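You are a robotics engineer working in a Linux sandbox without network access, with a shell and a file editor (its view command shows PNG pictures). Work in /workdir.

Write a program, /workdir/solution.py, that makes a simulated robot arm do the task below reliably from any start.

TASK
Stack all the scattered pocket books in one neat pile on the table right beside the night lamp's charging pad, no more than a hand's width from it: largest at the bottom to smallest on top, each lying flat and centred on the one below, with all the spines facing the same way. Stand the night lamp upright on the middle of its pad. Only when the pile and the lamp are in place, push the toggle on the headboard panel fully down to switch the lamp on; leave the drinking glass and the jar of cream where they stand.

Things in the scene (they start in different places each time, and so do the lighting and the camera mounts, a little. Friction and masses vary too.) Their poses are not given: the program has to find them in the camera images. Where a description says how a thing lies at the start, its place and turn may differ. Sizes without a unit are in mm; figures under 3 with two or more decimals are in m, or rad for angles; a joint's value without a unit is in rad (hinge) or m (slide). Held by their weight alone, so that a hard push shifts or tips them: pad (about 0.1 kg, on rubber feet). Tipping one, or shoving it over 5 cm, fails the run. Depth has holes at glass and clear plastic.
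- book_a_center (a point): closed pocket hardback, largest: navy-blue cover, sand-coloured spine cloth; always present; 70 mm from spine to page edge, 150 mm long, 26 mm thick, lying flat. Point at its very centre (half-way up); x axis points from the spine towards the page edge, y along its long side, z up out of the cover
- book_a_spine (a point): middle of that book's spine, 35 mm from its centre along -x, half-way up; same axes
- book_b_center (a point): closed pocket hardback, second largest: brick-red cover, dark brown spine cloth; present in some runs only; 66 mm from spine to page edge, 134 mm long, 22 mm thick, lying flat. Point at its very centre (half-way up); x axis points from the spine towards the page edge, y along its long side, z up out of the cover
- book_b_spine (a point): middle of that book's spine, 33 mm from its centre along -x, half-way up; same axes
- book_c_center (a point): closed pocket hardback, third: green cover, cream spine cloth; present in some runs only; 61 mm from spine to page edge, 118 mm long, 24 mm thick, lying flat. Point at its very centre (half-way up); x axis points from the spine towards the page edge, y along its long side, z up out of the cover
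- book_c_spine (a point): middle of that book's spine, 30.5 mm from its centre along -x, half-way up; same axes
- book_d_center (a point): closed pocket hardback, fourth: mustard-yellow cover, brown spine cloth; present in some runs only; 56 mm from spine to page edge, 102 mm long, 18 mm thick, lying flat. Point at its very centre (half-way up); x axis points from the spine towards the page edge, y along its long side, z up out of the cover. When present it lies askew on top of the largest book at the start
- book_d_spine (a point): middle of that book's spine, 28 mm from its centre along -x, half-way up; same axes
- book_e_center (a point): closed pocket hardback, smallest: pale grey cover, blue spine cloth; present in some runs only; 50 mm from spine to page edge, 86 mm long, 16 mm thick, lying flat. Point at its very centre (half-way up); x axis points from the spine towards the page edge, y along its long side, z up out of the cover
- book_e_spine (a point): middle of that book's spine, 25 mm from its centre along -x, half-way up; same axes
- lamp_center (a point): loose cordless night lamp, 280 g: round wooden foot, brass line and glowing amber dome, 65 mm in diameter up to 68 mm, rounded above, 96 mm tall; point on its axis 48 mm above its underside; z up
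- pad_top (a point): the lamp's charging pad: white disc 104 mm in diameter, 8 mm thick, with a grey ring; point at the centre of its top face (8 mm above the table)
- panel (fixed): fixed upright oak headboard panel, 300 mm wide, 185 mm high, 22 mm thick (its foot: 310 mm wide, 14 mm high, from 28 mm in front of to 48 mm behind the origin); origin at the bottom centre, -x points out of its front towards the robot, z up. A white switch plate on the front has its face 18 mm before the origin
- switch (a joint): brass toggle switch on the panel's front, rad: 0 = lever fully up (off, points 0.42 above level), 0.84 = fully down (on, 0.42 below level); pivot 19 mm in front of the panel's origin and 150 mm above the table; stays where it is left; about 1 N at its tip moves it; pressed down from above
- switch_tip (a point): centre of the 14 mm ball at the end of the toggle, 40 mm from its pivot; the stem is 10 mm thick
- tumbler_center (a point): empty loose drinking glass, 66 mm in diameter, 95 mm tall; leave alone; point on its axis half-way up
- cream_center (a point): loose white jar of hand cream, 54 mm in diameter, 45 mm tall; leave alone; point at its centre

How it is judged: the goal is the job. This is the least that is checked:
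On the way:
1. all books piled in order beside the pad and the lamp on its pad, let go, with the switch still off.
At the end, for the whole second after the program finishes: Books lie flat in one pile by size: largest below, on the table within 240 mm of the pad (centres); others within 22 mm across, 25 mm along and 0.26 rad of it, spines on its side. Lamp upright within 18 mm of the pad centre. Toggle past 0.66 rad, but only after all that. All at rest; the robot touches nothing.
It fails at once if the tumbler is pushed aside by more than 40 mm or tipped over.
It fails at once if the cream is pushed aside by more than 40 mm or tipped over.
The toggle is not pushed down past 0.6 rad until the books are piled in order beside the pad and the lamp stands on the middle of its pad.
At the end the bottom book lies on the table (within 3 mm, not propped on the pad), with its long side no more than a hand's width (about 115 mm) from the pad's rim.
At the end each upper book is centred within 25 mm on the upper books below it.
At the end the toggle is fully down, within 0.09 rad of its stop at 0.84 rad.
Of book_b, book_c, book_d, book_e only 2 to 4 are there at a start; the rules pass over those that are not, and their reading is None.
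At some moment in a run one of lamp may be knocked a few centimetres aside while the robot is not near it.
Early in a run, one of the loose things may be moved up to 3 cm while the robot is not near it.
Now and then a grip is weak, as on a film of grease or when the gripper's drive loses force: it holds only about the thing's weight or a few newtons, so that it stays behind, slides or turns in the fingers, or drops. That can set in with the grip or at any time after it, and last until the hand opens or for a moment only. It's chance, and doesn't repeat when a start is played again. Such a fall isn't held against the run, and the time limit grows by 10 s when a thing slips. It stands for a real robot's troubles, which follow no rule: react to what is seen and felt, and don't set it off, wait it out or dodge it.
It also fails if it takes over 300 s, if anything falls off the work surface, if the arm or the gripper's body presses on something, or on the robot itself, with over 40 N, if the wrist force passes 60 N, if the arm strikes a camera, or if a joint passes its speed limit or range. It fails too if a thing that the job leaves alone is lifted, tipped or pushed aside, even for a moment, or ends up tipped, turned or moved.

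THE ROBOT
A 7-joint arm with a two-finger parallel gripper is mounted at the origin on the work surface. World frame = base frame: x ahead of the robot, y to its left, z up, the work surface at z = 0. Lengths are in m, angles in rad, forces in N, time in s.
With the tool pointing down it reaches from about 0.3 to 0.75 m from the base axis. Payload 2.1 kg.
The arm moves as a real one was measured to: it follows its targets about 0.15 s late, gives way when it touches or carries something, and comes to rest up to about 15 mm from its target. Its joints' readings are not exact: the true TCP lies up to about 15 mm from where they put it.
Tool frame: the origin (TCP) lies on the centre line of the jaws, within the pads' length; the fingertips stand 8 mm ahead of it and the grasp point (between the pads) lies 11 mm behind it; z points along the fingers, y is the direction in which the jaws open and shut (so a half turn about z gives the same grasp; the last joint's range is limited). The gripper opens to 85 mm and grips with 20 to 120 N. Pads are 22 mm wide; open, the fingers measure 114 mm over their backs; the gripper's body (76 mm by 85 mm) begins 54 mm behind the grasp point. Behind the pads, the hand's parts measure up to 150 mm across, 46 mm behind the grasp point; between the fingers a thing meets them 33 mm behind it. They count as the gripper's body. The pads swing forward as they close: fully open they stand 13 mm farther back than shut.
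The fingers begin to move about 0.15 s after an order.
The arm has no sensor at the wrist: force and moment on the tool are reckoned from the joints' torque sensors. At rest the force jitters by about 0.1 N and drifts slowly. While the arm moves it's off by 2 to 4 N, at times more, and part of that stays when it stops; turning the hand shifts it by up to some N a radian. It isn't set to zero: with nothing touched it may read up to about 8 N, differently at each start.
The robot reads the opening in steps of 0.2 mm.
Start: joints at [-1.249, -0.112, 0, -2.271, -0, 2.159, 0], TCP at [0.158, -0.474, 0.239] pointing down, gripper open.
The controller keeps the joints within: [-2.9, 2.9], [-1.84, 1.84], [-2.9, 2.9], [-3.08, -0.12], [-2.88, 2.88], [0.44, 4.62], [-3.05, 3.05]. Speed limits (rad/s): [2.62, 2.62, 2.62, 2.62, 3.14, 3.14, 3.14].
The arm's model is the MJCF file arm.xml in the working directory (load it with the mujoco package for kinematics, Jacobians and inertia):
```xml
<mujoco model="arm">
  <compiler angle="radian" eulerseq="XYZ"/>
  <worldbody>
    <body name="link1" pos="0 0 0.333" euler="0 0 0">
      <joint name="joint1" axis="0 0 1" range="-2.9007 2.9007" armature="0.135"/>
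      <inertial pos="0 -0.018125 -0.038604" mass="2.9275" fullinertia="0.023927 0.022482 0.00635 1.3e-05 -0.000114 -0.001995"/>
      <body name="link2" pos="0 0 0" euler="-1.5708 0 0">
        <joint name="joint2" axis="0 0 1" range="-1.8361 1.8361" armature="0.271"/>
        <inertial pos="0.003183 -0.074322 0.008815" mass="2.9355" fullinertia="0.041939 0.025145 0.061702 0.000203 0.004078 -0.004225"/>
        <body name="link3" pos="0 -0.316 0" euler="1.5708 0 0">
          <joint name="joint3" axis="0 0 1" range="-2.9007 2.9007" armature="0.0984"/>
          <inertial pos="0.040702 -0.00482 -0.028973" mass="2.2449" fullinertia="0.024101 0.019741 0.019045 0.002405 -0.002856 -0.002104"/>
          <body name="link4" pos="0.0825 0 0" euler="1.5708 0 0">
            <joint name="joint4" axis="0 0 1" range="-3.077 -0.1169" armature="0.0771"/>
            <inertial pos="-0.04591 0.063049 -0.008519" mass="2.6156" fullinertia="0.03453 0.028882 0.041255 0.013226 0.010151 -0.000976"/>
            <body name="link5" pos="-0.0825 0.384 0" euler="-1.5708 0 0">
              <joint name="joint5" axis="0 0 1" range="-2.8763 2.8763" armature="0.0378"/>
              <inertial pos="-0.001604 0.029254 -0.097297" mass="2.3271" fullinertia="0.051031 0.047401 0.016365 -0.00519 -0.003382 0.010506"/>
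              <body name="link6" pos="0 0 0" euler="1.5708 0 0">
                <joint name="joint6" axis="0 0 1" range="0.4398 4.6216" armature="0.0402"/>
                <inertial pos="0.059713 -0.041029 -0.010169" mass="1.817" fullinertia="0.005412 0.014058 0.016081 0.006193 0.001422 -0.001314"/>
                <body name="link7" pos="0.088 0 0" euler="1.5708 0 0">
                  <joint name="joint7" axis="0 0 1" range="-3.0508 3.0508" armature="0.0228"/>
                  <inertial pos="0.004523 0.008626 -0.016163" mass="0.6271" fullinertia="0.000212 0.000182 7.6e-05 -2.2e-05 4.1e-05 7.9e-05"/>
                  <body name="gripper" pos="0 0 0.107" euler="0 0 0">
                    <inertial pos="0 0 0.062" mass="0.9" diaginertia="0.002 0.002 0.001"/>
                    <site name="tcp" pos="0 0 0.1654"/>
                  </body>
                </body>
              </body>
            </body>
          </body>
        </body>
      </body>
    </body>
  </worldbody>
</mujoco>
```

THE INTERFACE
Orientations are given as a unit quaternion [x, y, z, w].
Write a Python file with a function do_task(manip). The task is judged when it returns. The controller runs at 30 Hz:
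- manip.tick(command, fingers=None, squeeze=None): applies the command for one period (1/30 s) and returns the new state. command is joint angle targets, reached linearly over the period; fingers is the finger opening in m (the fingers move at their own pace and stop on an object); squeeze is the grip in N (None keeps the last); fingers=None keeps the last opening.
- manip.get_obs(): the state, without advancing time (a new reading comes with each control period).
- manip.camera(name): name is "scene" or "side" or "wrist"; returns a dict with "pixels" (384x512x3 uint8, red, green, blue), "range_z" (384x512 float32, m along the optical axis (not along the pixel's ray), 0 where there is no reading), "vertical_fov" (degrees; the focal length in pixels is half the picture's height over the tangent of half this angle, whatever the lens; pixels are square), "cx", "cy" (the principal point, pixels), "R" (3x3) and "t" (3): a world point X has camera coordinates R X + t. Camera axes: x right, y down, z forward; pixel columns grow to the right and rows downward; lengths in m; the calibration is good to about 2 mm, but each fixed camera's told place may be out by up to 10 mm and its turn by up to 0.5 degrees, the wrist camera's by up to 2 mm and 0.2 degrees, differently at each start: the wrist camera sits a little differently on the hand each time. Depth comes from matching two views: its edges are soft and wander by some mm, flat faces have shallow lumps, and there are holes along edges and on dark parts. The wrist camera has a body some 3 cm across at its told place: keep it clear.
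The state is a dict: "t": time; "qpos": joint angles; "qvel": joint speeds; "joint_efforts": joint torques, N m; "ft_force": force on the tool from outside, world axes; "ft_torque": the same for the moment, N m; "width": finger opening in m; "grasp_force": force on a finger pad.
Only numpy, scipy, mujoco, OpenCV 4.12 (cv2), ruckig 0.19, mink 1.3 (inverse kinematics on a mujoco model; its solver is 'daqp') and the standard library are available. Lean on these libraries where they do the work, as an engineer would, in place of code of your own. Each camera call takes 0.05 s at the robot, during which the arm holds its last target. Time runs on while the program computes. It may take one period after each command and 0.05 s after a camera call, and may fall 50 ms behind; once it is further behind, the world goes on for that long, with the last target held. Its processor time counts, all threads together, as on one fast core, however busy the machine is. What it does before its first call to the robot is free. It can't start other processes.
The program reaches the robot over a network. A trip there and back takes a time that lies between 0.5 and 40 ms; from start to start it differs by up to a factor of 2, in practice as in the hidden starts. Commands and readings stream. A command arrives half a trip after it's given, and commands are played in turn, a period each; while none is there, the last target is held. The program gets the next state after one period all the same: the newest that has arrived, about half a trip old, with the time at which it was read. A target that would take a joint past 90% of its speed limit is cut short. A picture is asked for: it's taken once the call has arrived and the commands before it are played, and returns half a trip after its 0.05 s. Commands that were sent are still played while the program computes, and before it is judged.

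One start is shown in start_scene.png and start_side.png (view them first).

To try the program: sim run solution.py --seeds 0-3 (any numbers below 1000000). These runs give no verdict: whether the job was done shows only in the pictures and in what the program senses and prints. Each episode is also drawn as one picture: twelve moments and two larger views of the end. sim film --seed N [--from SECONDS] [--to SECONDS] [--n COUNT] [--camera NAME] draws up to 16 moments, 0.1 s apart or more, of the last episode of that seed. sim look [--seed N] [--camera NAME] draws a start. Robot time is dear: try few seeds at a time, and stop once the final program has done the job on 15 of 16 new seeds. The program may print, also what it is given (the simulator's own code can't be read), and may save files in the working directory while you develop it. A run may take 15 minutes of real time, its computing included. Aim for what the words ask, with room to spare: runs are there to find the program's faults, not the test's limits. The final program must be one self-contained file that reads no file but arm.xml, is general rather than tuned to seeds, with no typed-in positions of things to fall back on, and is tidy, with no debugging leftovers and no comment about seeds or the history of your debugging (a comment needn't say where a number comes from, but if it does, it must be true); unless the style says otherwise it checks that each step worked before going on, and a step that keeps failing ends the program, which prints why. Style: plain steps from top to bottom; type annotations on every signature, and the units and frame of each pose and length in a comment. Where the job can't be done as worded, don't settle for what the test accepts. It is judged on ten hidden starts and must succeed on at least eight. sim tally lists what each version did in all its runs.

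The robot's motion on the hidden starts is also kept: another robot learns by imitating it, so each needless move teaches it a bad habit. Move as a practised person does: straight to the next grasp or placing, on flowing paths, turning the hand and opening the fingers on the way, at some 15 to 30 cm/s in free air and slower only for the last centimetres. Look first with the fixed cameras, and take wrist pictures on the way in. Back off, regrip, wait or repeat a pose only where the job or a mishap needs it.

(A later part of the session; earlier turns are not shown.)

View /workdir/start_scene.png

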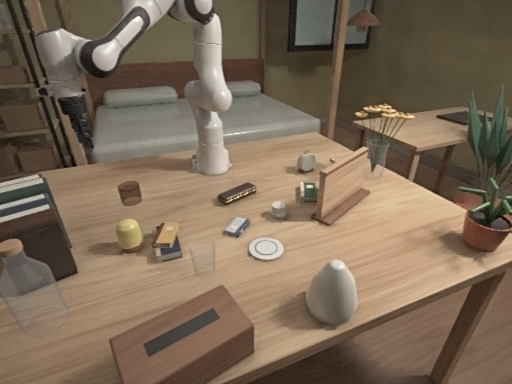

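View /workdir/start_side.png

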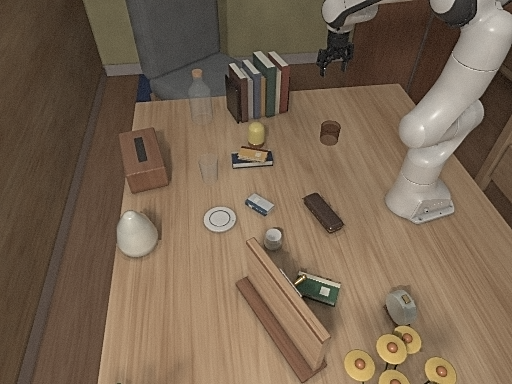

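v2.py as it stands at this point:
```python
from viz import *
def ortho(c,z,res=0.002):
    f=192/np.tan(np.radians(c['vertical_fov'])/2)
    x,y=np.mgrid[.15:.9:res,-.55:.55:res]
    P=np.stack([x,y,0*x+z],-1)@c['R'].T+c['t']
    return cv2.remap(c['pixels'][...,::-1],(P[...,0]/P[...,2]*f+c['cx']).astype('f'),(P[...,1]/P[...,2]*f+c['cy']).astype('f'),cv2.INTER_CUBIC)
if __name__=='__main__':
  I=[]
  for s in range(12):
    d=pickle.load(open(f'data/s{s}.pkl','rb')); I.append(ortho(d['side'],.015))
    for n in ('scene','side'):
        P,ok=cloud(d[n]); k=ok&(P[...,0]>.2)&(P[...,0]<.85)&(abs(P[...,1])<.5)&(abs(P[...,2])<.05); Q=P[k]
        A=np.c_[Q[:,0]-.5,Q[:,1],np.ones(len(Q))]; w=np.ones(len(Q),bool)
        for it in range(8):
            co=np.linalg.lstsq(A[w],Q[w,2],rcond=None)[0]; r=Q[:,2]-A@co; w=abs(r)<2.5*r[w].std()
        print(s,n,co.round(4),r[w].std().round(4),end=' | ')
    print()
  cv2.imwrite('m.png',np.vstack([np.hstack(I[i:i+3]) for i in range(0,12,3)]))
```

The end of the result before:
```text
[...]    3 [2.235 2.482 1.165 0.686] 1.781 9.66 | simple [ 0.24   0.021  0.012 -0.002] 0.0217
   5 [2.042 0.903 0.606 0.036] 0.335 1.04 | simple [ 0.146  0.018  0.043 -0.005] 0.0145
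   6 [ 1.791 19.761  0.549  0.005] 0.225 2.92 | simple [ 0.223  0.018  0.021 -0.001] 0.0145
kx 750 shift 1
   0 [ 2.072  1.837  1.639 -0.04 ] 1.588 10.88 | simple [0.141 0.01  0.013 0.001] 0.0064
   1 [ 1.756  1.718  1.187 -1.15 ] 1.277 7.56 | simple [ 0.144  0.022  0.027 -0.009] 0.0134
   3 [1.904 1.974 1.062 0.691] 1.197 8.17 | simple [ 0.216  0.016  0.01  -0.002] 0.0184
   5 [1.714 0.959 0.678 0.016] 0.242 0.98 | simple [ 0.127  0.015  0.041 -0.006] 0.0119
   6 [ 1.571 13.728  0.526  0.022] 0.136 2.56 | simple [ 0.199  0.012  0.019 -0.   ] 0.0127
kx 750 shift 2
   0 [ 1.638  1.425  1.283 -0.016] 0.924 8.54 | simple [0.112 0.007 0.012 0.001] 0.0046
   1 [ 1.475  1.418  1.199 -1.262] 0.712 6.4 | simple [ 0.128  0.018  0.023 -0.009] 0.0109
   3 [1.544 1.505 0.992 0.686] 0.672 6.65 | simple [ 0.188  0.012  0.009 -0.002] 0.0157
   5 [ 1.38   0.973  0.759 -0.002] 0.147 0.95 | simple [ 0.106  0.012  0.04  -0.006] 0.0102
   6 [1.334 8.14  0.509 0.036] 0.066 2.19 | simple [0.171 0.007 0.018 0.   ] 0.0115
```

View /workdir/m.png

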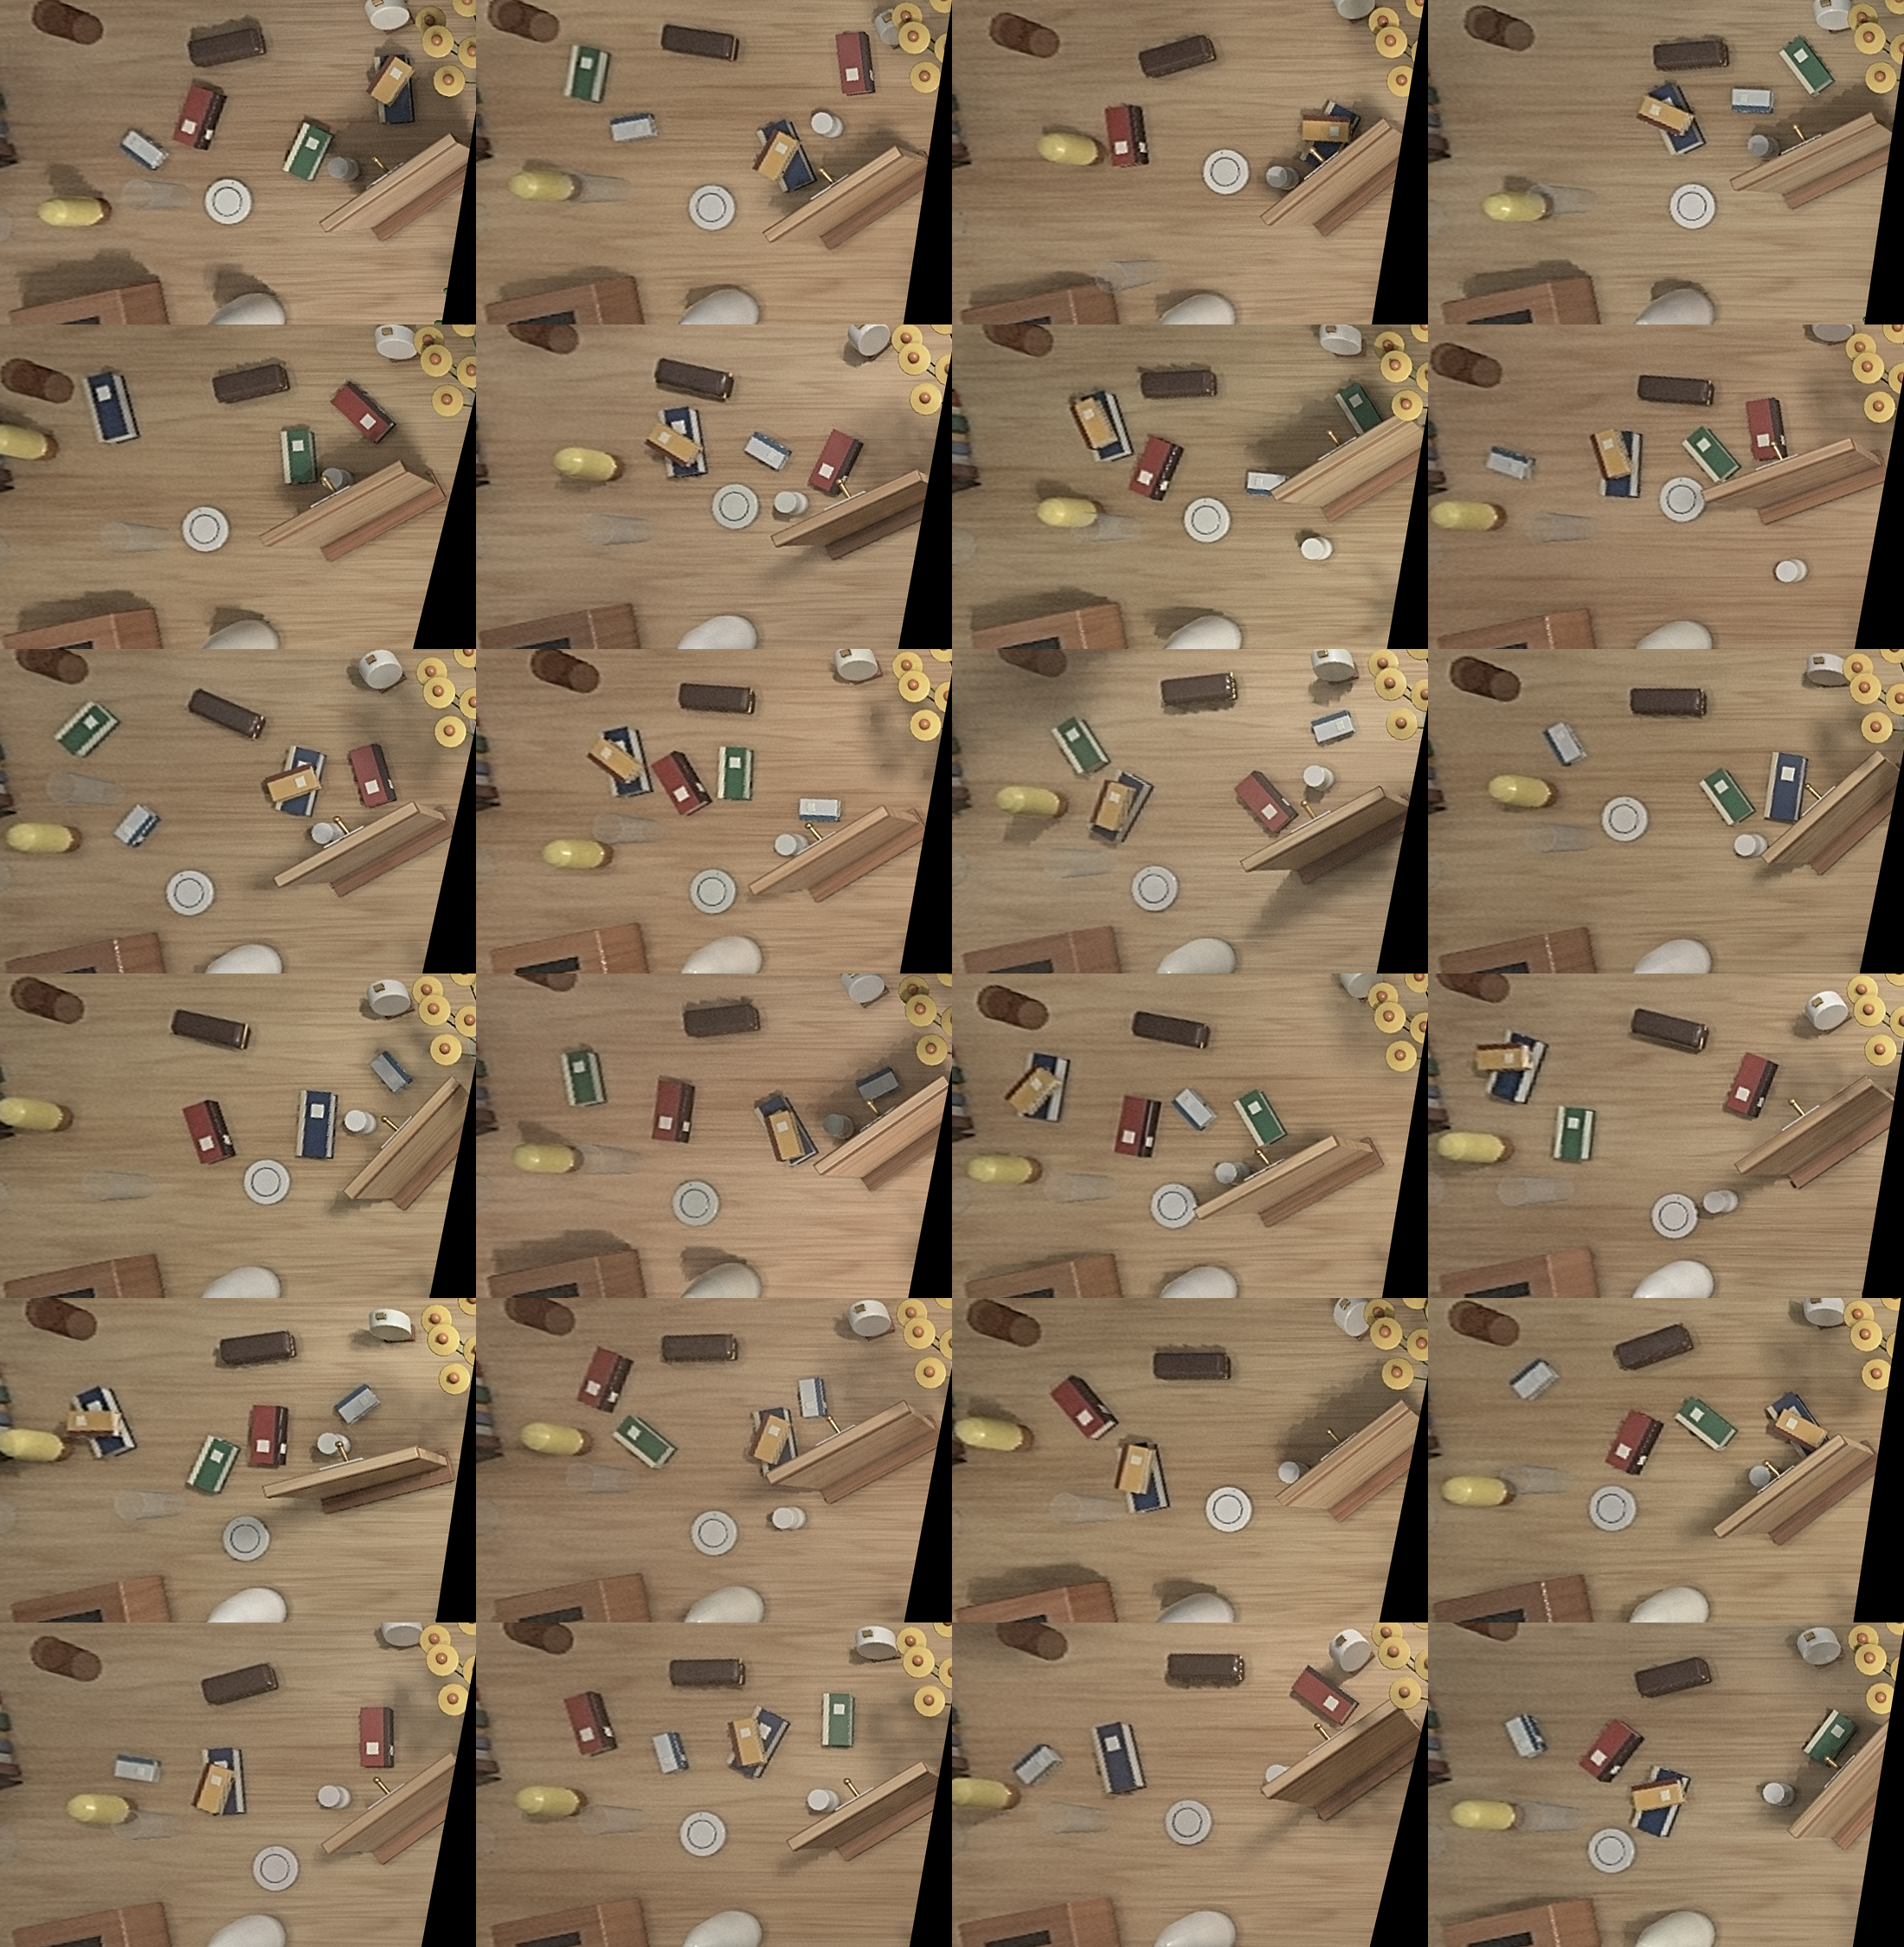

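```bash
cd /workdir; mkdir -p parts; cat > parts/1_head.py <<'E'
"""Pile the pocket books beside the charging pad, stand the lamp on the pad, switch it on.

Units are m, rad, N and s. The world frame is the robot's base frame, with the table at z = 0.
A hand pose is [x, y, z, yaw] of the TCP in the world frame, fingers pointing down; its yaw is
the heading of the tool's x axis, which lies along a gripped book. A book's yaw is the heading
of its x axis, from the spine to the page edge.
"""
from __future__ import annotations

from collections import deque
from dataclasses import dataclass, field, replace
from typing import Any, Callable, Iterator, Sequence

import cv2
import mink
import mujoco
import numpy as np
from scipy import ndimage, optimize
from scipy.spatial.transform import Rotation

cv2.setNumThreads(1)

Array = np.ndarray
Colour = tuple[int, int, int]  # red, green, blue in a light that shows the table as TABLE_COLOUR


class StepFailed(Exception):
    """A step did not work, and trying again is used up or of no use."""


# ------------------------------------------------------------------------------------ the things

@dataclass(frozen=True)
class Shape:
    """Size (m) and look of a thing to find."""
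    name: str
    width: float  # from spine to page edge, or the diameter
    length: float
    height: float
    colour: Colour
    spine: Colour | None = None  # None for round things


TABLE_COLOUR = (160, 125, 98)
BOOKS = (  # largest first
    Shape("navy book", 0.070, 0.150, 0.026, (46, 54, 76), (165, 150, 122)),
    Shape("red book", 0.066, 0.134, 0.022, (128, 60, 58), (64, 54, 52)),
    Shape("green book", 0.061, 0.118, 0.024, (66, 102, 76), (180, 172, 152)),
    Shape("yellow book", 0.056, 0.102, 0.018, (184, 142, 76), (104, 58, 50)),
    Shape("grey book", 0.050, 0.086, 0.016, (165, 168, 170), (80, 98, 116)),
)
LAMP = Shape("lamp", 0.065, 0.065, 0.096, (180, 165, 80))
PAD = Shape("pad", 0.104, 0.104, 0.008, (190, 186, 180))
SPINE_STRIP = 0.013  # m of the cover that the spine cloth takes
LAMP_PROFILE = ((0.0, 0.068, 0.078, 0.087, 0.093, 0.096),  # m above the lamp's underside
                (0.0325, 0.0325, 0.029, 0.021, 0.011, 0.0))  # its radius there, m
PANEL_SIZE = (0.022, 0.300, 0.185)  # thickness, width, height, m
PIVOT = (0.019, 0.150)  # the toggle's pivot: m in front of the panel's origin, m above the table
LEVER, LEVER_SWING, BALL_RADIUS = 0.040, 0.42, 0.007  # m, rad to either side of level, m
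AREA = ((0.15, 0.90), (-0.60, 0.66))  # x and y range of the table that is looked at, world, m


@dataclass(frozen=True)
class Thing:
    """A shape at a place."""
    shape: Shape
    xy: Array  # centre, world, m
    top: float  # height of the middle of its top, world, m
    yaw: float = 0.0  # world, rad
    slope: Array = field(default_factory=lambda: np.zeros(2))  # of its top: dz/dx, dz/dy, world
    score: float = 0.0  # how well the pictures bore it out, at most 1

    @property
    def bottom(self) -> float:
        """Height of the middle of its underside, world, m."""
        return self.top - self.shape.height

    def distance(self, xy: Array) -> Array:
        """Distance (m, negative inside) of world points from its outline as seen from above."""
        if self.shape.spine is None:
            return norm(xy - self.xy) - self.shape.width / 2
        return box_distance((xy - self.xy) @ turn(self.yaw), self.shape.width / 2, self.shape.length / 2)


def norm(vectors: Array) -> Array:
    """Lengths along the last axis."""
    return np.sqrt(np.einsum("...i,...i", vectors, vectors))


def wrap(angle: float | Array) -> float | Array:
    """The same angle within -pi .. pi."""
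    return (angle + np.pi) % (2 * np.pi) - np.pi


def heading(yaw: float) -> Array:
    """Unit vector in the table's plane."""
    return np.array([np.cos(yaw), np.sin(yaw)])


def turn(yaw: float) -> Array:
    """2x2 rotation whose columns are the axes of a frame turned by yaw."""
    return np.column_stack([heading(yaw), heading(yaw + np.pi / 2)])


def box_distance(xy: Array, half_x: float, half_y: float) -> Array:
    """Distance (m, negative inside) of points from a rectangle about the origin of their frame."""
    dx, dy = np.abs(xy[..., 0]) - half_x, np.abs(xy[..., 1]) - half_y
    return np.hypot(np.maximum(dx, 0), np.maximum(dy, 0)) + np.minimum(np.maximum(dx, dy), 0)


def fit_plane(points: Array, origin: Array, start: float, tolerance: float) -> tuple[Array, Array]:
    """Plane (dz/dx, dz/dy, z at origin) through most of the world points, and which lie on it.

    The fit begins level at the height start and narrows to the tolerance (both m).
    """
    design = np.column_stack([points[:, :2] - origin, np.ones(len(points))])
    plane = np.array([0.0, 0.0, start])
    for band in (5, 3, 2, 1, 1):
        on = np.abs(points[:, 2] - design @ plane) < band * tolerance
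        if on.sum() >= 10:
            plane = np.linalg.lstsq(design[on], points[on, 2], rcond=None)[0]
    return plane, on


E
cat > parts/2_vision.py <<'E'
# ---------------------------------------------------------------------------------------- vision

class View:
    """One colour and depth picture with its camera's pose in the world frame."""

    def __init__(self, picture: dict[str, Any], noise: float, stride: int) -> None:
        """noise is the scatter of heights (m); every stride-th pixel goes into the point cloud."""
        self.pixels, self.depth, self.noise = picture["pixels"], picture["range_z"], noise
        self.focal = self.depth.shape[0] / 2 / np.tan(np.radians(picture["vertical_fov"]) / 2)
        self.principal = np.array([picture["cx"], picture["cy"]])
        self.rotation = np.array(picture["R"], float)  # world to camera
        self.eye = -self.rotation.T @ picture["t"]  # world, m
        self.white = np.ones(3, np.float32)  # gains that bring the table to TABLE_COLOUR
        rows, columns = np.nonzero(self.depth[::stride, ::stride])
        rows, columns = rows * stride, columns * stride
        depth = self.depth[rows, columns][:, None]
        rays = (np.column_stack([columns, rows]) - self.principal) / self.focal
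        self.points = np.hstack([rays * depth, depth]) @ self.rotation + self.eye  # world, m
        self.colours = self.pixels[rows, columns]
        self.areas = (depth[:, 0] * stride / self.focal) ** 2  # m^2 that each point stands for

    def move(self, rotation: Array, pivot: Array, shift: Array) -> None:
        """Correct the camera's pose: turn it about a world point, then shift it (world, m)."""
        self.points = (self.points - pivot) @ rotation.T + pivot + shift
        self.eye = rotation @ (self.eye - pivot) + pivot + shift
        self.rotation = self.rotation @ rotation.T

    def crop(self) -> None:
        """Drop the points outside AREA."""
        keep = self.points[:, 2] > -0.04
        for axis, (low, high) in enumerate(AREA):
            keep &= (self.points[:, axis] > low) & (self.points[:, axis] < high)
        self.points, self.colours, self.areas = self.points[keep], self.colours[keep], self.areas[keep]

    def find_table(self, origin: Array) -> Array | None:
        """The table's plane as for fit_plane, if enough of it shows; also sets the white balance."""
        low = np.flatnonzero(np.abs(self.points[:, 2]) < 0.03)
        if len(low) < 2000:
            return None
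        low = low[::len(low) // 2000]
        plane, on = fit_plane(self.points[low], origin, np.quantile(self.points[low, 2], 0.3), 2 * self.noise)
        if on.mean() < 0.4:
            return None
        self.white = (TABLE_COLOUR / np.median(self.colours[low[on]], axis=0)).astype(np.float32)
        return plane

    def project(self, points: Array) -> tuple[Array, Array]:
        """Pixel (column, row) and depth (m) of world points."""
        local = (points - self.eye) @ self.rotation.T
        depth = np.maximum(local[..., 2], 1e-3)
        return (local[..., :2] / depth[..., None] * self.focal + self.principal).astype(np.float32), depth

    def likeness(self, colours: Array, colour: Colour) -> Array:
        """How like a colour the pixels are, 0 .. 1; shade counts for much less than hue."""
        ratio = np.log((colours * self.white + 8) / (np.float32(colour) + 8))
        red, green, blue = np.moveaxis(ratio, -1, 0)
        return np.exp(-0.5 * (((red - green) / 0.13) ** 2 + ((blue - green) / 0.13) ** 2 + (green / 0.45) ** 2))

    def evidence(self, points: Array, shape: Shape) -> Array:
        """For a grid of world points, from -1 (no) over 0 (hidden) to 1 (yes), three layers:
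        there is a surface; it has the shape's colour; it has the colour of its spine."""
        pixel, depth = self.project(points)
        seen = cv2.remap(self.depth, pixel, None, cv2.INTER_NEAREST)
        colours = cv2.remap(self.pixels, pixel, None, cv2.INTER_LINEAR)
        above = (1 - seen / depth) * (self.eye[2] - points[..., 2])  # what the ray meets, m higher
        tolerance = 0.002 + 1.5 * self.noise
        visible = (seen > 0) & (above < 1.5 * tolerance)
        surface = np.clip(2 + 2 * above / tolerance, -1, 1)
        layers = [surface] + [np.minimum(2 * self.likeness(colours, colour), 1) * (surface + 2) * 2 / 3 - 1
                              for colour in (shape.colour, shape.spine or shape.colour)]
        return (np.stack(layers, axis=-1) * visible[..., None]).astype(np.float32)


def coloured_points(views: Sequence[View], shape: Shape, low: float, high: float,
                    near: Array | None, radius: float) -> tuple[Array, Array]:
    """World points of a shape's colour between two heights, within radius of near (world, m) if
    that is given, and the area of each (m^2)."""
    points, areas = [], []
    for view in views:
        keep = np.flatnonzero((view.points[:, 2] > low) & (view.points[:, 2] < high))
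        if near is not None:
            keep = keep[norm(view.points[keep, :2] - near) < radius]
        keep = keep[view.likeness(view.colours[keep], shape.colour) > 0.35]
        points.append(view.points[keep])
        areas.append(view.areas[keep])
    return np.vstack(points), np.concatenate(areas)


def clumps(points: Array, areas: Array, size: float, count: int) -> Iterator[Array]:
    """The densest clumps of world points, each within size (m) of its middle as seen from above."""
    for _ in range(count):
        if len(points) < 15:
            return
        edges = [np.arange(low - 0.01, high + 0.02, 0.01) for low, high in zip(points.min(0)[:2], points.max(0))]
        density = ndimage.gaussian_filter(np.histogram2d(*points.T[:2], edges, weights=areas)[0], 2, mode="constant")
        row, column = np.unravel_index(density.argmax(), density.shape)
        inside = norm(points[:, :2] - [edges[0][row] + 0.005, edges[1][column] + 0.005]) < size
        if inside.sum() >= 15:
            yield points[inside]
        points, areas = points[~inside], areas[~inside]


def square_grid(half: int, step: float) -> Array:
    """Points (m) of a square image about the origin: columns along x, rows along y."""
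    ticks = np.arange(-half, half + 1) * step
    return np.stack(np.meshgrid(ticks, ticks), axis=-1)


def template(shape: Shape, step: float) -> Array:
    """What View.evidence gives on and around a shape's top (yaw 0, step m a pixel); a perfect
    match scores 1."""
    grid = square_grid(int((shape.length / 2 + 0.012) / step), step)
    distance = Thing(shape, np.zeros(2), 0.0).distance(grid)
    inside = np.clip(0.5 - distance / step, 0, 1)
    around = (distance < 0.010) - inside
    strip = np.zeros_like(inside)
    if shape.spine is not None:
        strip = inside * np.clip(0.5 + (SPINE_STRIP - shape.width / 2 - grid[..., 0]) / step, 0, 1)
    layers = np.stack([inside - around, inside - 2 * strip - around / 2, 2 * strip], axis=-1)
    return (layers / np.abs(layers).sum()).astype(np.float32)


def match(views: Sequence[View], guess: Thing, reach: float, yaws: Array, step: float) -> Thing:
    """The best fit of a thing's top within reach (m) of the guess, at a resolution of step (m)."""
    pattern = template(guess.shape, step)
    slack = int(reach / step)
    half = len(pattern) // 2 + slack
    grid = square_grid(half, step)
    points = np.dstack([grid + guess.xy, guess.top + grid @ guess.slope])
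    layers = sum(view.evidence(points, guess.shape) for view in views) / len(views)
    best = replace(guess, score=-1.0)
    for yaw in yaws:
        turned = cv2.warpAffine(layers, cv2.getRotationMatrix2D((half, half), np.degrees(yaw), 1), grid.shape[:2])
        _, score, _, place = cv2.minMaxLoc(cv2.matchTemplate(turned, pattern, cv2.TM_CCORR))
        if score > best.score:
            shift = turn(yaw) @ (np.array(place) - slack) * step
            best = replace(guess, xy=guess.xy + shift, top=guess.top + shift @ guess.slope, yaw=wrap(yaw), score=score)
    return best


def find_book(views: Sequence[View], shape: Shape, near: Array | None = None, radius: float = 0.13) -> Thing | None:
    """A book's pose; it is looked for within radius of near (world, m), or everywhere."""
    noise = views[0].noise
    best = None
    points, areas = coloured_points(views, shape, shape.height - 0.003 - 2 * noise, 0.20, near, radius)
    for clump in clumps(points, areas, 0.6 * shape.length, 3):
        middle, top = clump[:, :2].mean(axis=0), np.median(clump[:, 2])
        guesses = [Thing(shape, middle, top)]
        plane, on = fit_plane(clump, middle, top, 2 * noise)
        if 25 * noise < norm(plane[:2]) < 0.7 and on.mean() > 0.6:
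            guesses.append(Thing(shape, middle, plane[2], slope=plane[:2]))
        for guess in guesses:
            book = match(views, guess, 0.045, np.radians(np.arange(0, 360, 12)), 0.004)
            best = book if best is None or book.score > best.score else best
        if best.score > 0.4:
            break
    if best is None or best.score < 0.1:
        return None
    best = match(views, best, 0.010, best.yaw + np.radians(np.arange(-10, 11, 2.5)), 0.002)
    if noise < 0.001:
        best = match(views, best, 0.003, best.yaw + np.radians(np.arange(-2, 3)), 0.001)
    return best if best.score > 0.15 else None


def find_pad(views: Sequence[View], near: Array | None = None) -> Thing | None:
    """The pad's place, within some 4 cm of near (world, m) or anywhere."""
    if near is None:
        places = [clump[:, :2].mean(axis=0)
                  for clump in clumps(*coloured_points(views, PAD, 0.002, 0.014, None, 0), 0.07, 3)]
    else:
        places = [near]
    pads = [match(views, Thing(PAD, xy, PAD.height), 0.044, np.zeros(1), 0.002) for xy in places]
    return max((pad for pad in pads if pad.score > 0.15), key=lambda pad: pad.score, default=None)


def find_lamp(views: Sequence[View], near: Array | None = None) -> Thing | None:
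    """The upright lamp's place, within some 10 cm of near (world, m) or anywhere."""
    heights, radii = LAMP_PROFILE
    outline = np.column_stack([np.interp(np.linspace(0, 5, 80), range(6), values) for values in (radii, heights)])
    noise = views[0].noise
    points, areas = coloured_points(views, LAMP, 0.048, 0.19, near, 0.14)
    for clump in clumps(points, areas, 0.055, 2):
        clump = clump[::1 + len(clump) // 200]

        def misfit(base: Array) -> Array:
            """Distances (m) of the points from a lamp that stands at base (world, m)."""
            polar = np.column_stack([norm(clump[:, :2] - base[:2]), clump[:, 2] - base[2]])
            return norm(polar[:, None] - outline).min(axis=1)

        summit = clump[clump[:, 2] >= np.quantile(clump[:, 2], 0.9)].mean(axis=0)
        fit = optimize.least_squares(misfit, summit - [0, 0, LAMP.height - 0.003], loss="soft_l1",
                                     f_scale=2 * noise, diff_step=1e-4, max_nfev=12)
        score = np.mean(fit.fun < 0.003 + noise)
        if score > 0.5 and fit.x[2] > -0.015:
            return Thing(LAMP, fit.x[:2], fit.x[2] + LAMP.height, score=score)
    return None


def find_panel(views: Sequence[View]) -> Array | None:
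    """The panel's origin and yaw [x, y, yaw] (world), from the straight edge along its top."""
    thickness, width, height = PANEL_SIZE
    points = np.vstack([view.points[np.abs(view.points[:, 2] - height + 0.002) < 0.008, :2] for view in views])
    corner = np.array(AREA)[:, 0]
    cells = ((points - corner) / 0.005).astype(int)
    taken = np.zeros(cells.max(axis=0) + 1, bool)
    taken[tuple(cells.T)] = True
    labels = ndimage.label(ndimage.binary_dilation(taken, iterations=2))[0][tuple(cells.T)]
    for label in np.argsort(-np.bincount(labels))[:4]:
        edge = points[labels == label]
        if len(edge) < 50:
            break
        along = cv2.fitLine(edge.astype(np.float32), cv2.DIST_WELSCH, 0.01, 1e-4, 1e-3)[:2, 0]
        yaw = np.arctan2(-along[0], along[1])
        if heading(yaw) @ edge.mean(axis=0) < 0:
            yaw = wrap(yaw + np.pi)
        local = edge @ turn(yaw)
        middle = np.median(local[:, 0])
        on = np.abs(local[:, 0] - middle) < thickness
        ends = np.quantile(local[on, 1], [0.003, 0.997])
        if on.mean() > 0.8 and abs(ends[1] - ends[0] - width) < 0.04:
            return np.append(turn(yaw) @ [middle, ends.mean()], yaw)
    return None


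E
cat > tv.py <<'E'
import pickle,time,sys
src=open('parts/1_head.py').read()+open('parts/2_vision.py').read()
exec(compile(src,'src','exec'))
np.set_printoptions(precision=3,suppress=True,linewidth=200)
def level(v):
    pl=v.find_table(np.array([.5,0])); R=Rotation.from_rotvec([-pl[1],pl[0],0]).as_matrix()
    v.move(R,v.eye,np.zeros(3)); pl=v.find_table(np.array([.5,0])); v.move(np.eye(3),v.eye,np.array([0,0,-pl[2]]))
def load(s):
    d=pickle.load(open(f'data/s{s}.pkl','rb')); V=[View(d[n],.0025,1) for n in ('scene','side')]
    for v in V: v.crop(); level(v)
    pads=[find_pad([v]) for v in V]; mid=(pads[0].xy+pads[1].xy)/2
    for v,p in zip(V,pads): v.move(np.eye(3),v.eye,np.r_[mid-p.xy,0])
    return V,pads
def orth(v,z,res=.002):
    x,y=np.mgrid[.2:.8:res,-.5:.55:res]; px,_=v.project(np.stack([x,y,0*x+z],-1)); return cv2.remap(v.pixels[...,::-1].copy(),px,None,cv2.INTER_CUBIC)
def outline(t):
    s=t.shape
    if s.spine is None: a=np.linspace(0,6.3,30); return t.xy+s.width/2*np.c_[np.cos(a),np.sin(a)]
    return t.xy+np.array([[-1,-1],[1,-1],[1,1],[-1,1],[-1.3,0]])*[s.width/2,s.length/2]@turn(t.yaw).T
def sample(v,t):
    out=[]
    for xs in (np.linspace(-t.shape.width/2+.02,t.shape.width/2-.007,4),[-t.shape.width/2+.006]):
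        g=np.array([[x,y] for x in xs for y in np.linspace(-.4,.4,12)*t.shape.length])@turn(t.yaw).T+t.xy
        px,_=v.project(np.c_[g,np.full(len(g),t.top)]); c=cv2.remap(v.pixels,px[None],None,cv2.INTER_LINEAR)[0]*v.white; out.append(np.median(c,0))
    return np.concatenate(out)
if __name__=='__main__':
  I=[];C={}
  for s in range(36):
    t0=time.process_time(); V,pads=load(s); t1=time.process_time()
    B=[find_book(V,b) for b in BOOKS]; t2=time.process_time(); L=find_lamp(V); P=find_panel(V); t3=time.process_time()
    print(s,'pad %.2f %.2f'%(pads[0].score,pads[1].score),(pads[0].xy-pads[1].xy)*1e3,' '.join('%.2f/%2.0f%s'%(b.score,b.top*1e3,'T' if b.slope.any() else ' ') if b else '   --   ' for b in B),L and '%.2f/%.0f'%(L.score,L.top*1e3),P,'%.2f %.2f %.2f'%(t1-t0,t2-t1,t3-t2))
    im=orth(V[1],.022)
    f=lambda p:(np.c_[p[:,1]+.5,p[:,0]-.2]/.002*4).astype(np.int32)
    for t in B+[L,find_pad(V)]:
        if t:
            cv2.polylines(im,[f(outline(t))],True,(0,255,0),1,cv2.LINE_AA,2)
            for k,v in enumerate(V):
                if t.shape!=LAMP: C.setdefault((t.shape.name,k),[]).append(sample(v,t))
    if P is not None: cv2.polylines(im,[f(P[:2]+np.array([[0,-.15],[0,.15],[0,0],[-.056,0]])@turn(P[2]).T)],False,(0,0,255),1,cv2.LINE_AA,2)
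    I.append(im)
  for k in sorted(C): c=np.array(C[k]); print(k,np.median(c,0).round(),np.log((c[:,[0,2,3,5]]+8)/(c[:,[1,1,4,4]]+8)).std(0),np.log(c[:,1]).std().round(2))
  cv2.imwrite('m.png',np.vstack([np.hstack(I[i:i+3]) for i in range(0,18,3)]));cv2.imwrite('m2.png',np.vstack([np.hstack(I[i:i+3]) for i in range(18,36,3)]))
E
export OPENBLAS_NUM_THREADS=1; python tv.py
```

View /workdir/m.png

```text
0 pad 0.82 0.77 [-1.168 -4.69 ] 0.19/34T 0.35/21  0.38/25  0.31/44T 0.50/14  None [0.551 0.438 0.601] 0.22 2.75 0.01
1 pad 0.82 0.74 [ 1.283 -4.667] 0.16/28     --       --    0.34/39T 0.30/68  None [0.561 0.434 0.849] 0.42 1.84 0.01
2 pad 0.80 0.69 [-7.67  -5.584] 0.25/25     --       --    0.29/41T 0.28/10  None [0.564 0.448 0.538] 0.37 1.86 0.01
3 pad 0.78 0.73 [ 0.697 -7.259] 0.19/25  0.45/22     --    0.32/43  0.31/10  None [0.527 0.399 0.737] 0.21 2.28 0.01
4 pad 0.81 0.77 [-4.782  3.216]    --    0.42/21     --    0.30/41  0.28/10  None [0.574 0.429 0.586] 0.33 1.67 0.01
5 pad 0.76 0.67 [4.073 3.441] 0.20/27  0.35/23     --    0.28/41  0.54/13  None [0.56  0.392 0.401] 0.19 1.95 0.01
6 pad 0.76 0.79 [ 4.072 -9.226] 0.17/26  0.35/20T    --    0.25/46  0.47/13  None [0.511 0.431 0.68 ] 0.24 2.83 0.01
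7 pad 0.76 0.76 [-5.787  0.053] 0.22/27     --       --    0.33/45  0.25/73  None [0.613 0.395 0.465] 0.29 1.84 0.01
8 pad 0.79 0.66 [10.923  3.989]    --       --       --    0.27/39T 0.47/15  None [0.483 0.365 0.722] 0.24 1.25 0.01
9 pad 0.78 0.68 [-7.628 -7.318]    --    0.38/20     --    0.20/45  0.42/14T None [0.567 0.378 0.685] 0.21 2.40 0.01
10 pad 0.81 0.72 [-0.796 -7.984]    --       --       --       --    0.39/15  None [0.566 0.435 0.47 ] 0.21 1.04 0.01
11 pad 0.82 0.71 [-8.953 -1.803] 0.22/26  0.22/25     --    0.34/42T 0.47/15  None [0.543 0.413 0.652] 0.23 2.39 0.01
12 pad 0.81 0.73 [-1.16 -9.89]    --    0.43/20     --    0.22/44  0.47/16T None [0.587 0.426 0.604] 0.25 1.90 0.01
13 pad 0.79 0.70 [-3.757 -0.599] 0.21/28  0.38/20     --    0.37/42  0.27/10  None [0.611 0.368 0.588] 0.30 2.57 0.01
14 pad 0.75 0.80 [-3.389 -4.321]    --    0.38/23     --    0.30/45  0.26/10  None [0.56  0.399 0.664] 0.29 2.52 0.01
15 pad 0.75 0.63 [  3.041 -13.619]    --       --       --    0.36/39T 0.50/14  None [0.531 0.4   0.456] 0.29 1.45 0.01
16 pad 0.78 0.76 [2.517 0.281] 0.40/23T 0.49/19     --       --    0.29/11  None [0.583 0.329 0.495] 0.32 1.78 0.01
17 pad 0.79 0.79 [ 3.038 -8.659] 0.20/26  0.41/21     --    0.30/46  0.49/15  None [0.591 0.398 0.429] 0.24 2.42 0.01
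18 pad 0.82 0.77 [4.77  1.611]    --    0.44/22     --    0.21/48  0.27/10  None [0.49  0.42  0.535] 0.33 1.78 0.01
19 pad 0.80 0.63 [-13.968   1.004] 0.24/25  0.31/23  0.41/23  0.31/42  0.18/93  None [0.508 0.356 0.34 ] 0.37 3.08 0.01
20 pad 0.83 0.75 [-8.537 -2.814]    --    0.41/22     --    0.29/43  0.23/74  None [0.603 0.348 0.508] 0.27 1.60 0.01
21 pad 0.82 0.74 [ 2.72  -9.461]    --    0.40/19  0.46/24  0.32/39T 0.51/15  None [0.625 0.335 0.538] 0.27 2.28 0.01
22 pad 0.80 0.72 [-3.682  5.512]    --       --       --    0.30/43  0.41/14  None [0.586 0.373 0.498] 0.25 1.25 0.01
23 pad 0.76 0.72 [-6.443  6.986] 0.40/24     --       --       --    0.44/13  None [0.541 0.44  0.727] 0.18 1.44 0.01
24 pad 0.76 0.75 [-7.47   6.941] 0.46/26  0.47/21     --       --    0.48/14  None [0.55  0.46  0.815] 0.30 2.11 0.01
25 pad 0.81 0.68 [  9.441 -13.658]    --    0.40/20     --    0.35/44  0.26/10  None [0.533 0.453 0.612] 0.20 1.78 0.01
26 pad 0.79 0.70 [0.728 1.453]    --    0.43/20  0.41/20  0.22/44  0.47/14  None [0.624 0.285 0.493] 0.24 1.88 0.01
27 pad 0.82 0.73 [ 6.526 -0.958] 0.23/27  0.49/20     --    0.23/45  0.28/10  None [0.53  0.405 0.593] 0.27 2.37 0.01
28 pad 0.78 0.74 [ 3.07  -2.029]    --    0.42/22     --    0.30/40  0.27/10  None [0.569 0.339 0.264] 0.24 2.41 0.01
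29 pad 0.79 0.62 [  9.112 -10.9  ]    --    0.21/24     --    0.33/44  0.39/16  None [0.526 0.369 0.487] 0.23 1.79 0.01
30 pad 0.79 0.76 [-0.386  1.384] 0.17/33T 0.42/22     --    0.33/42  0.27/10  None [0.542 0.443 0.654] 0.24 2.17 0.01
31 pad 0.83 0.75 [4.677 1.573]    --    0.39/21     --       --    0.46/14  None [0.6   0.354 0.643] 0.21 1.25 0.01
32 pad 0.72 0.76 [-9.459 -0.61 ]    --    0.43/22     --    0.37/44  0.33/16  None [0.583 0.425 0.624] 0.24 1.54 0.01
33 pad 0.77 0.70 [ 5.246 -0.712]    --    0.26/24     --       --    0.49/16  None [0.593 0.404 0.54 ] 0.16 1.23 0.01
34 pad 0.78 0.72 [ 8.829 -6.769]    --    0.31/21     --       --    0.44/13  None [0.491 0.408 0.597] 0.25 1.41 0.01
35 pad 0.80 0.66 [  5.294 -15.947] 0.29/24  0.52/20     --    0.33/43  0.47/15  None [0.54  0.473 0.832] 0.23 2.38 0.01
('green book', 0) [ 95.  99.  77. 193. 177. 152.] [0.046 0.017 0.025 0.012] 0.04
('green book', 1) [ 71.  87.  68. 201. 183. 162.] [0.011 0.005 0.007 0.01 ] 0.03
('grey book', 0) [190. 172. 162. 120. 109. 100.] [0.02  0.027 0.047 0.053] 0.09
('grey book', 1) [181. 165. 158.  98.  90.  91.] [0.016 0.018 0.07  0.075] 0.08
('navy book', 0) [107.  83.  73. 140. 110.  85.] [0.082 0.144 0.045 0.069] 0.23
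('navy book', 1) [101.  81.  80. 170. 137. 100.] [0.101 0.237 0.065 0.083] 0.37
('pad', 0) [194. 173. 162. 182. 156. 138.] [0.019 0.017 0.018 0.019] 0.06
('pad', 1) [185. 168. 160. 167. 141. 125.] [0.018 0.017 0.03  0.031] 0.06
('red book', 0) [132.  74.  65.  86.  60.  48.] [0.063 0.016 0.077 0.038] 0.17
('red book', 1) [129.  68.  61.  75.  57.  52.] [0.049 0.021 0.049 0.034] 0.11
('yellow book', 0) [185. 142. 101.  96.  64.  47.] [0.014 0.019 0.036 0.063] 0.08
('yellow book', 1) [178. 136.  91.  88.  56.  40.] [0.016 0.02  0.057 0.145] 0.08
```

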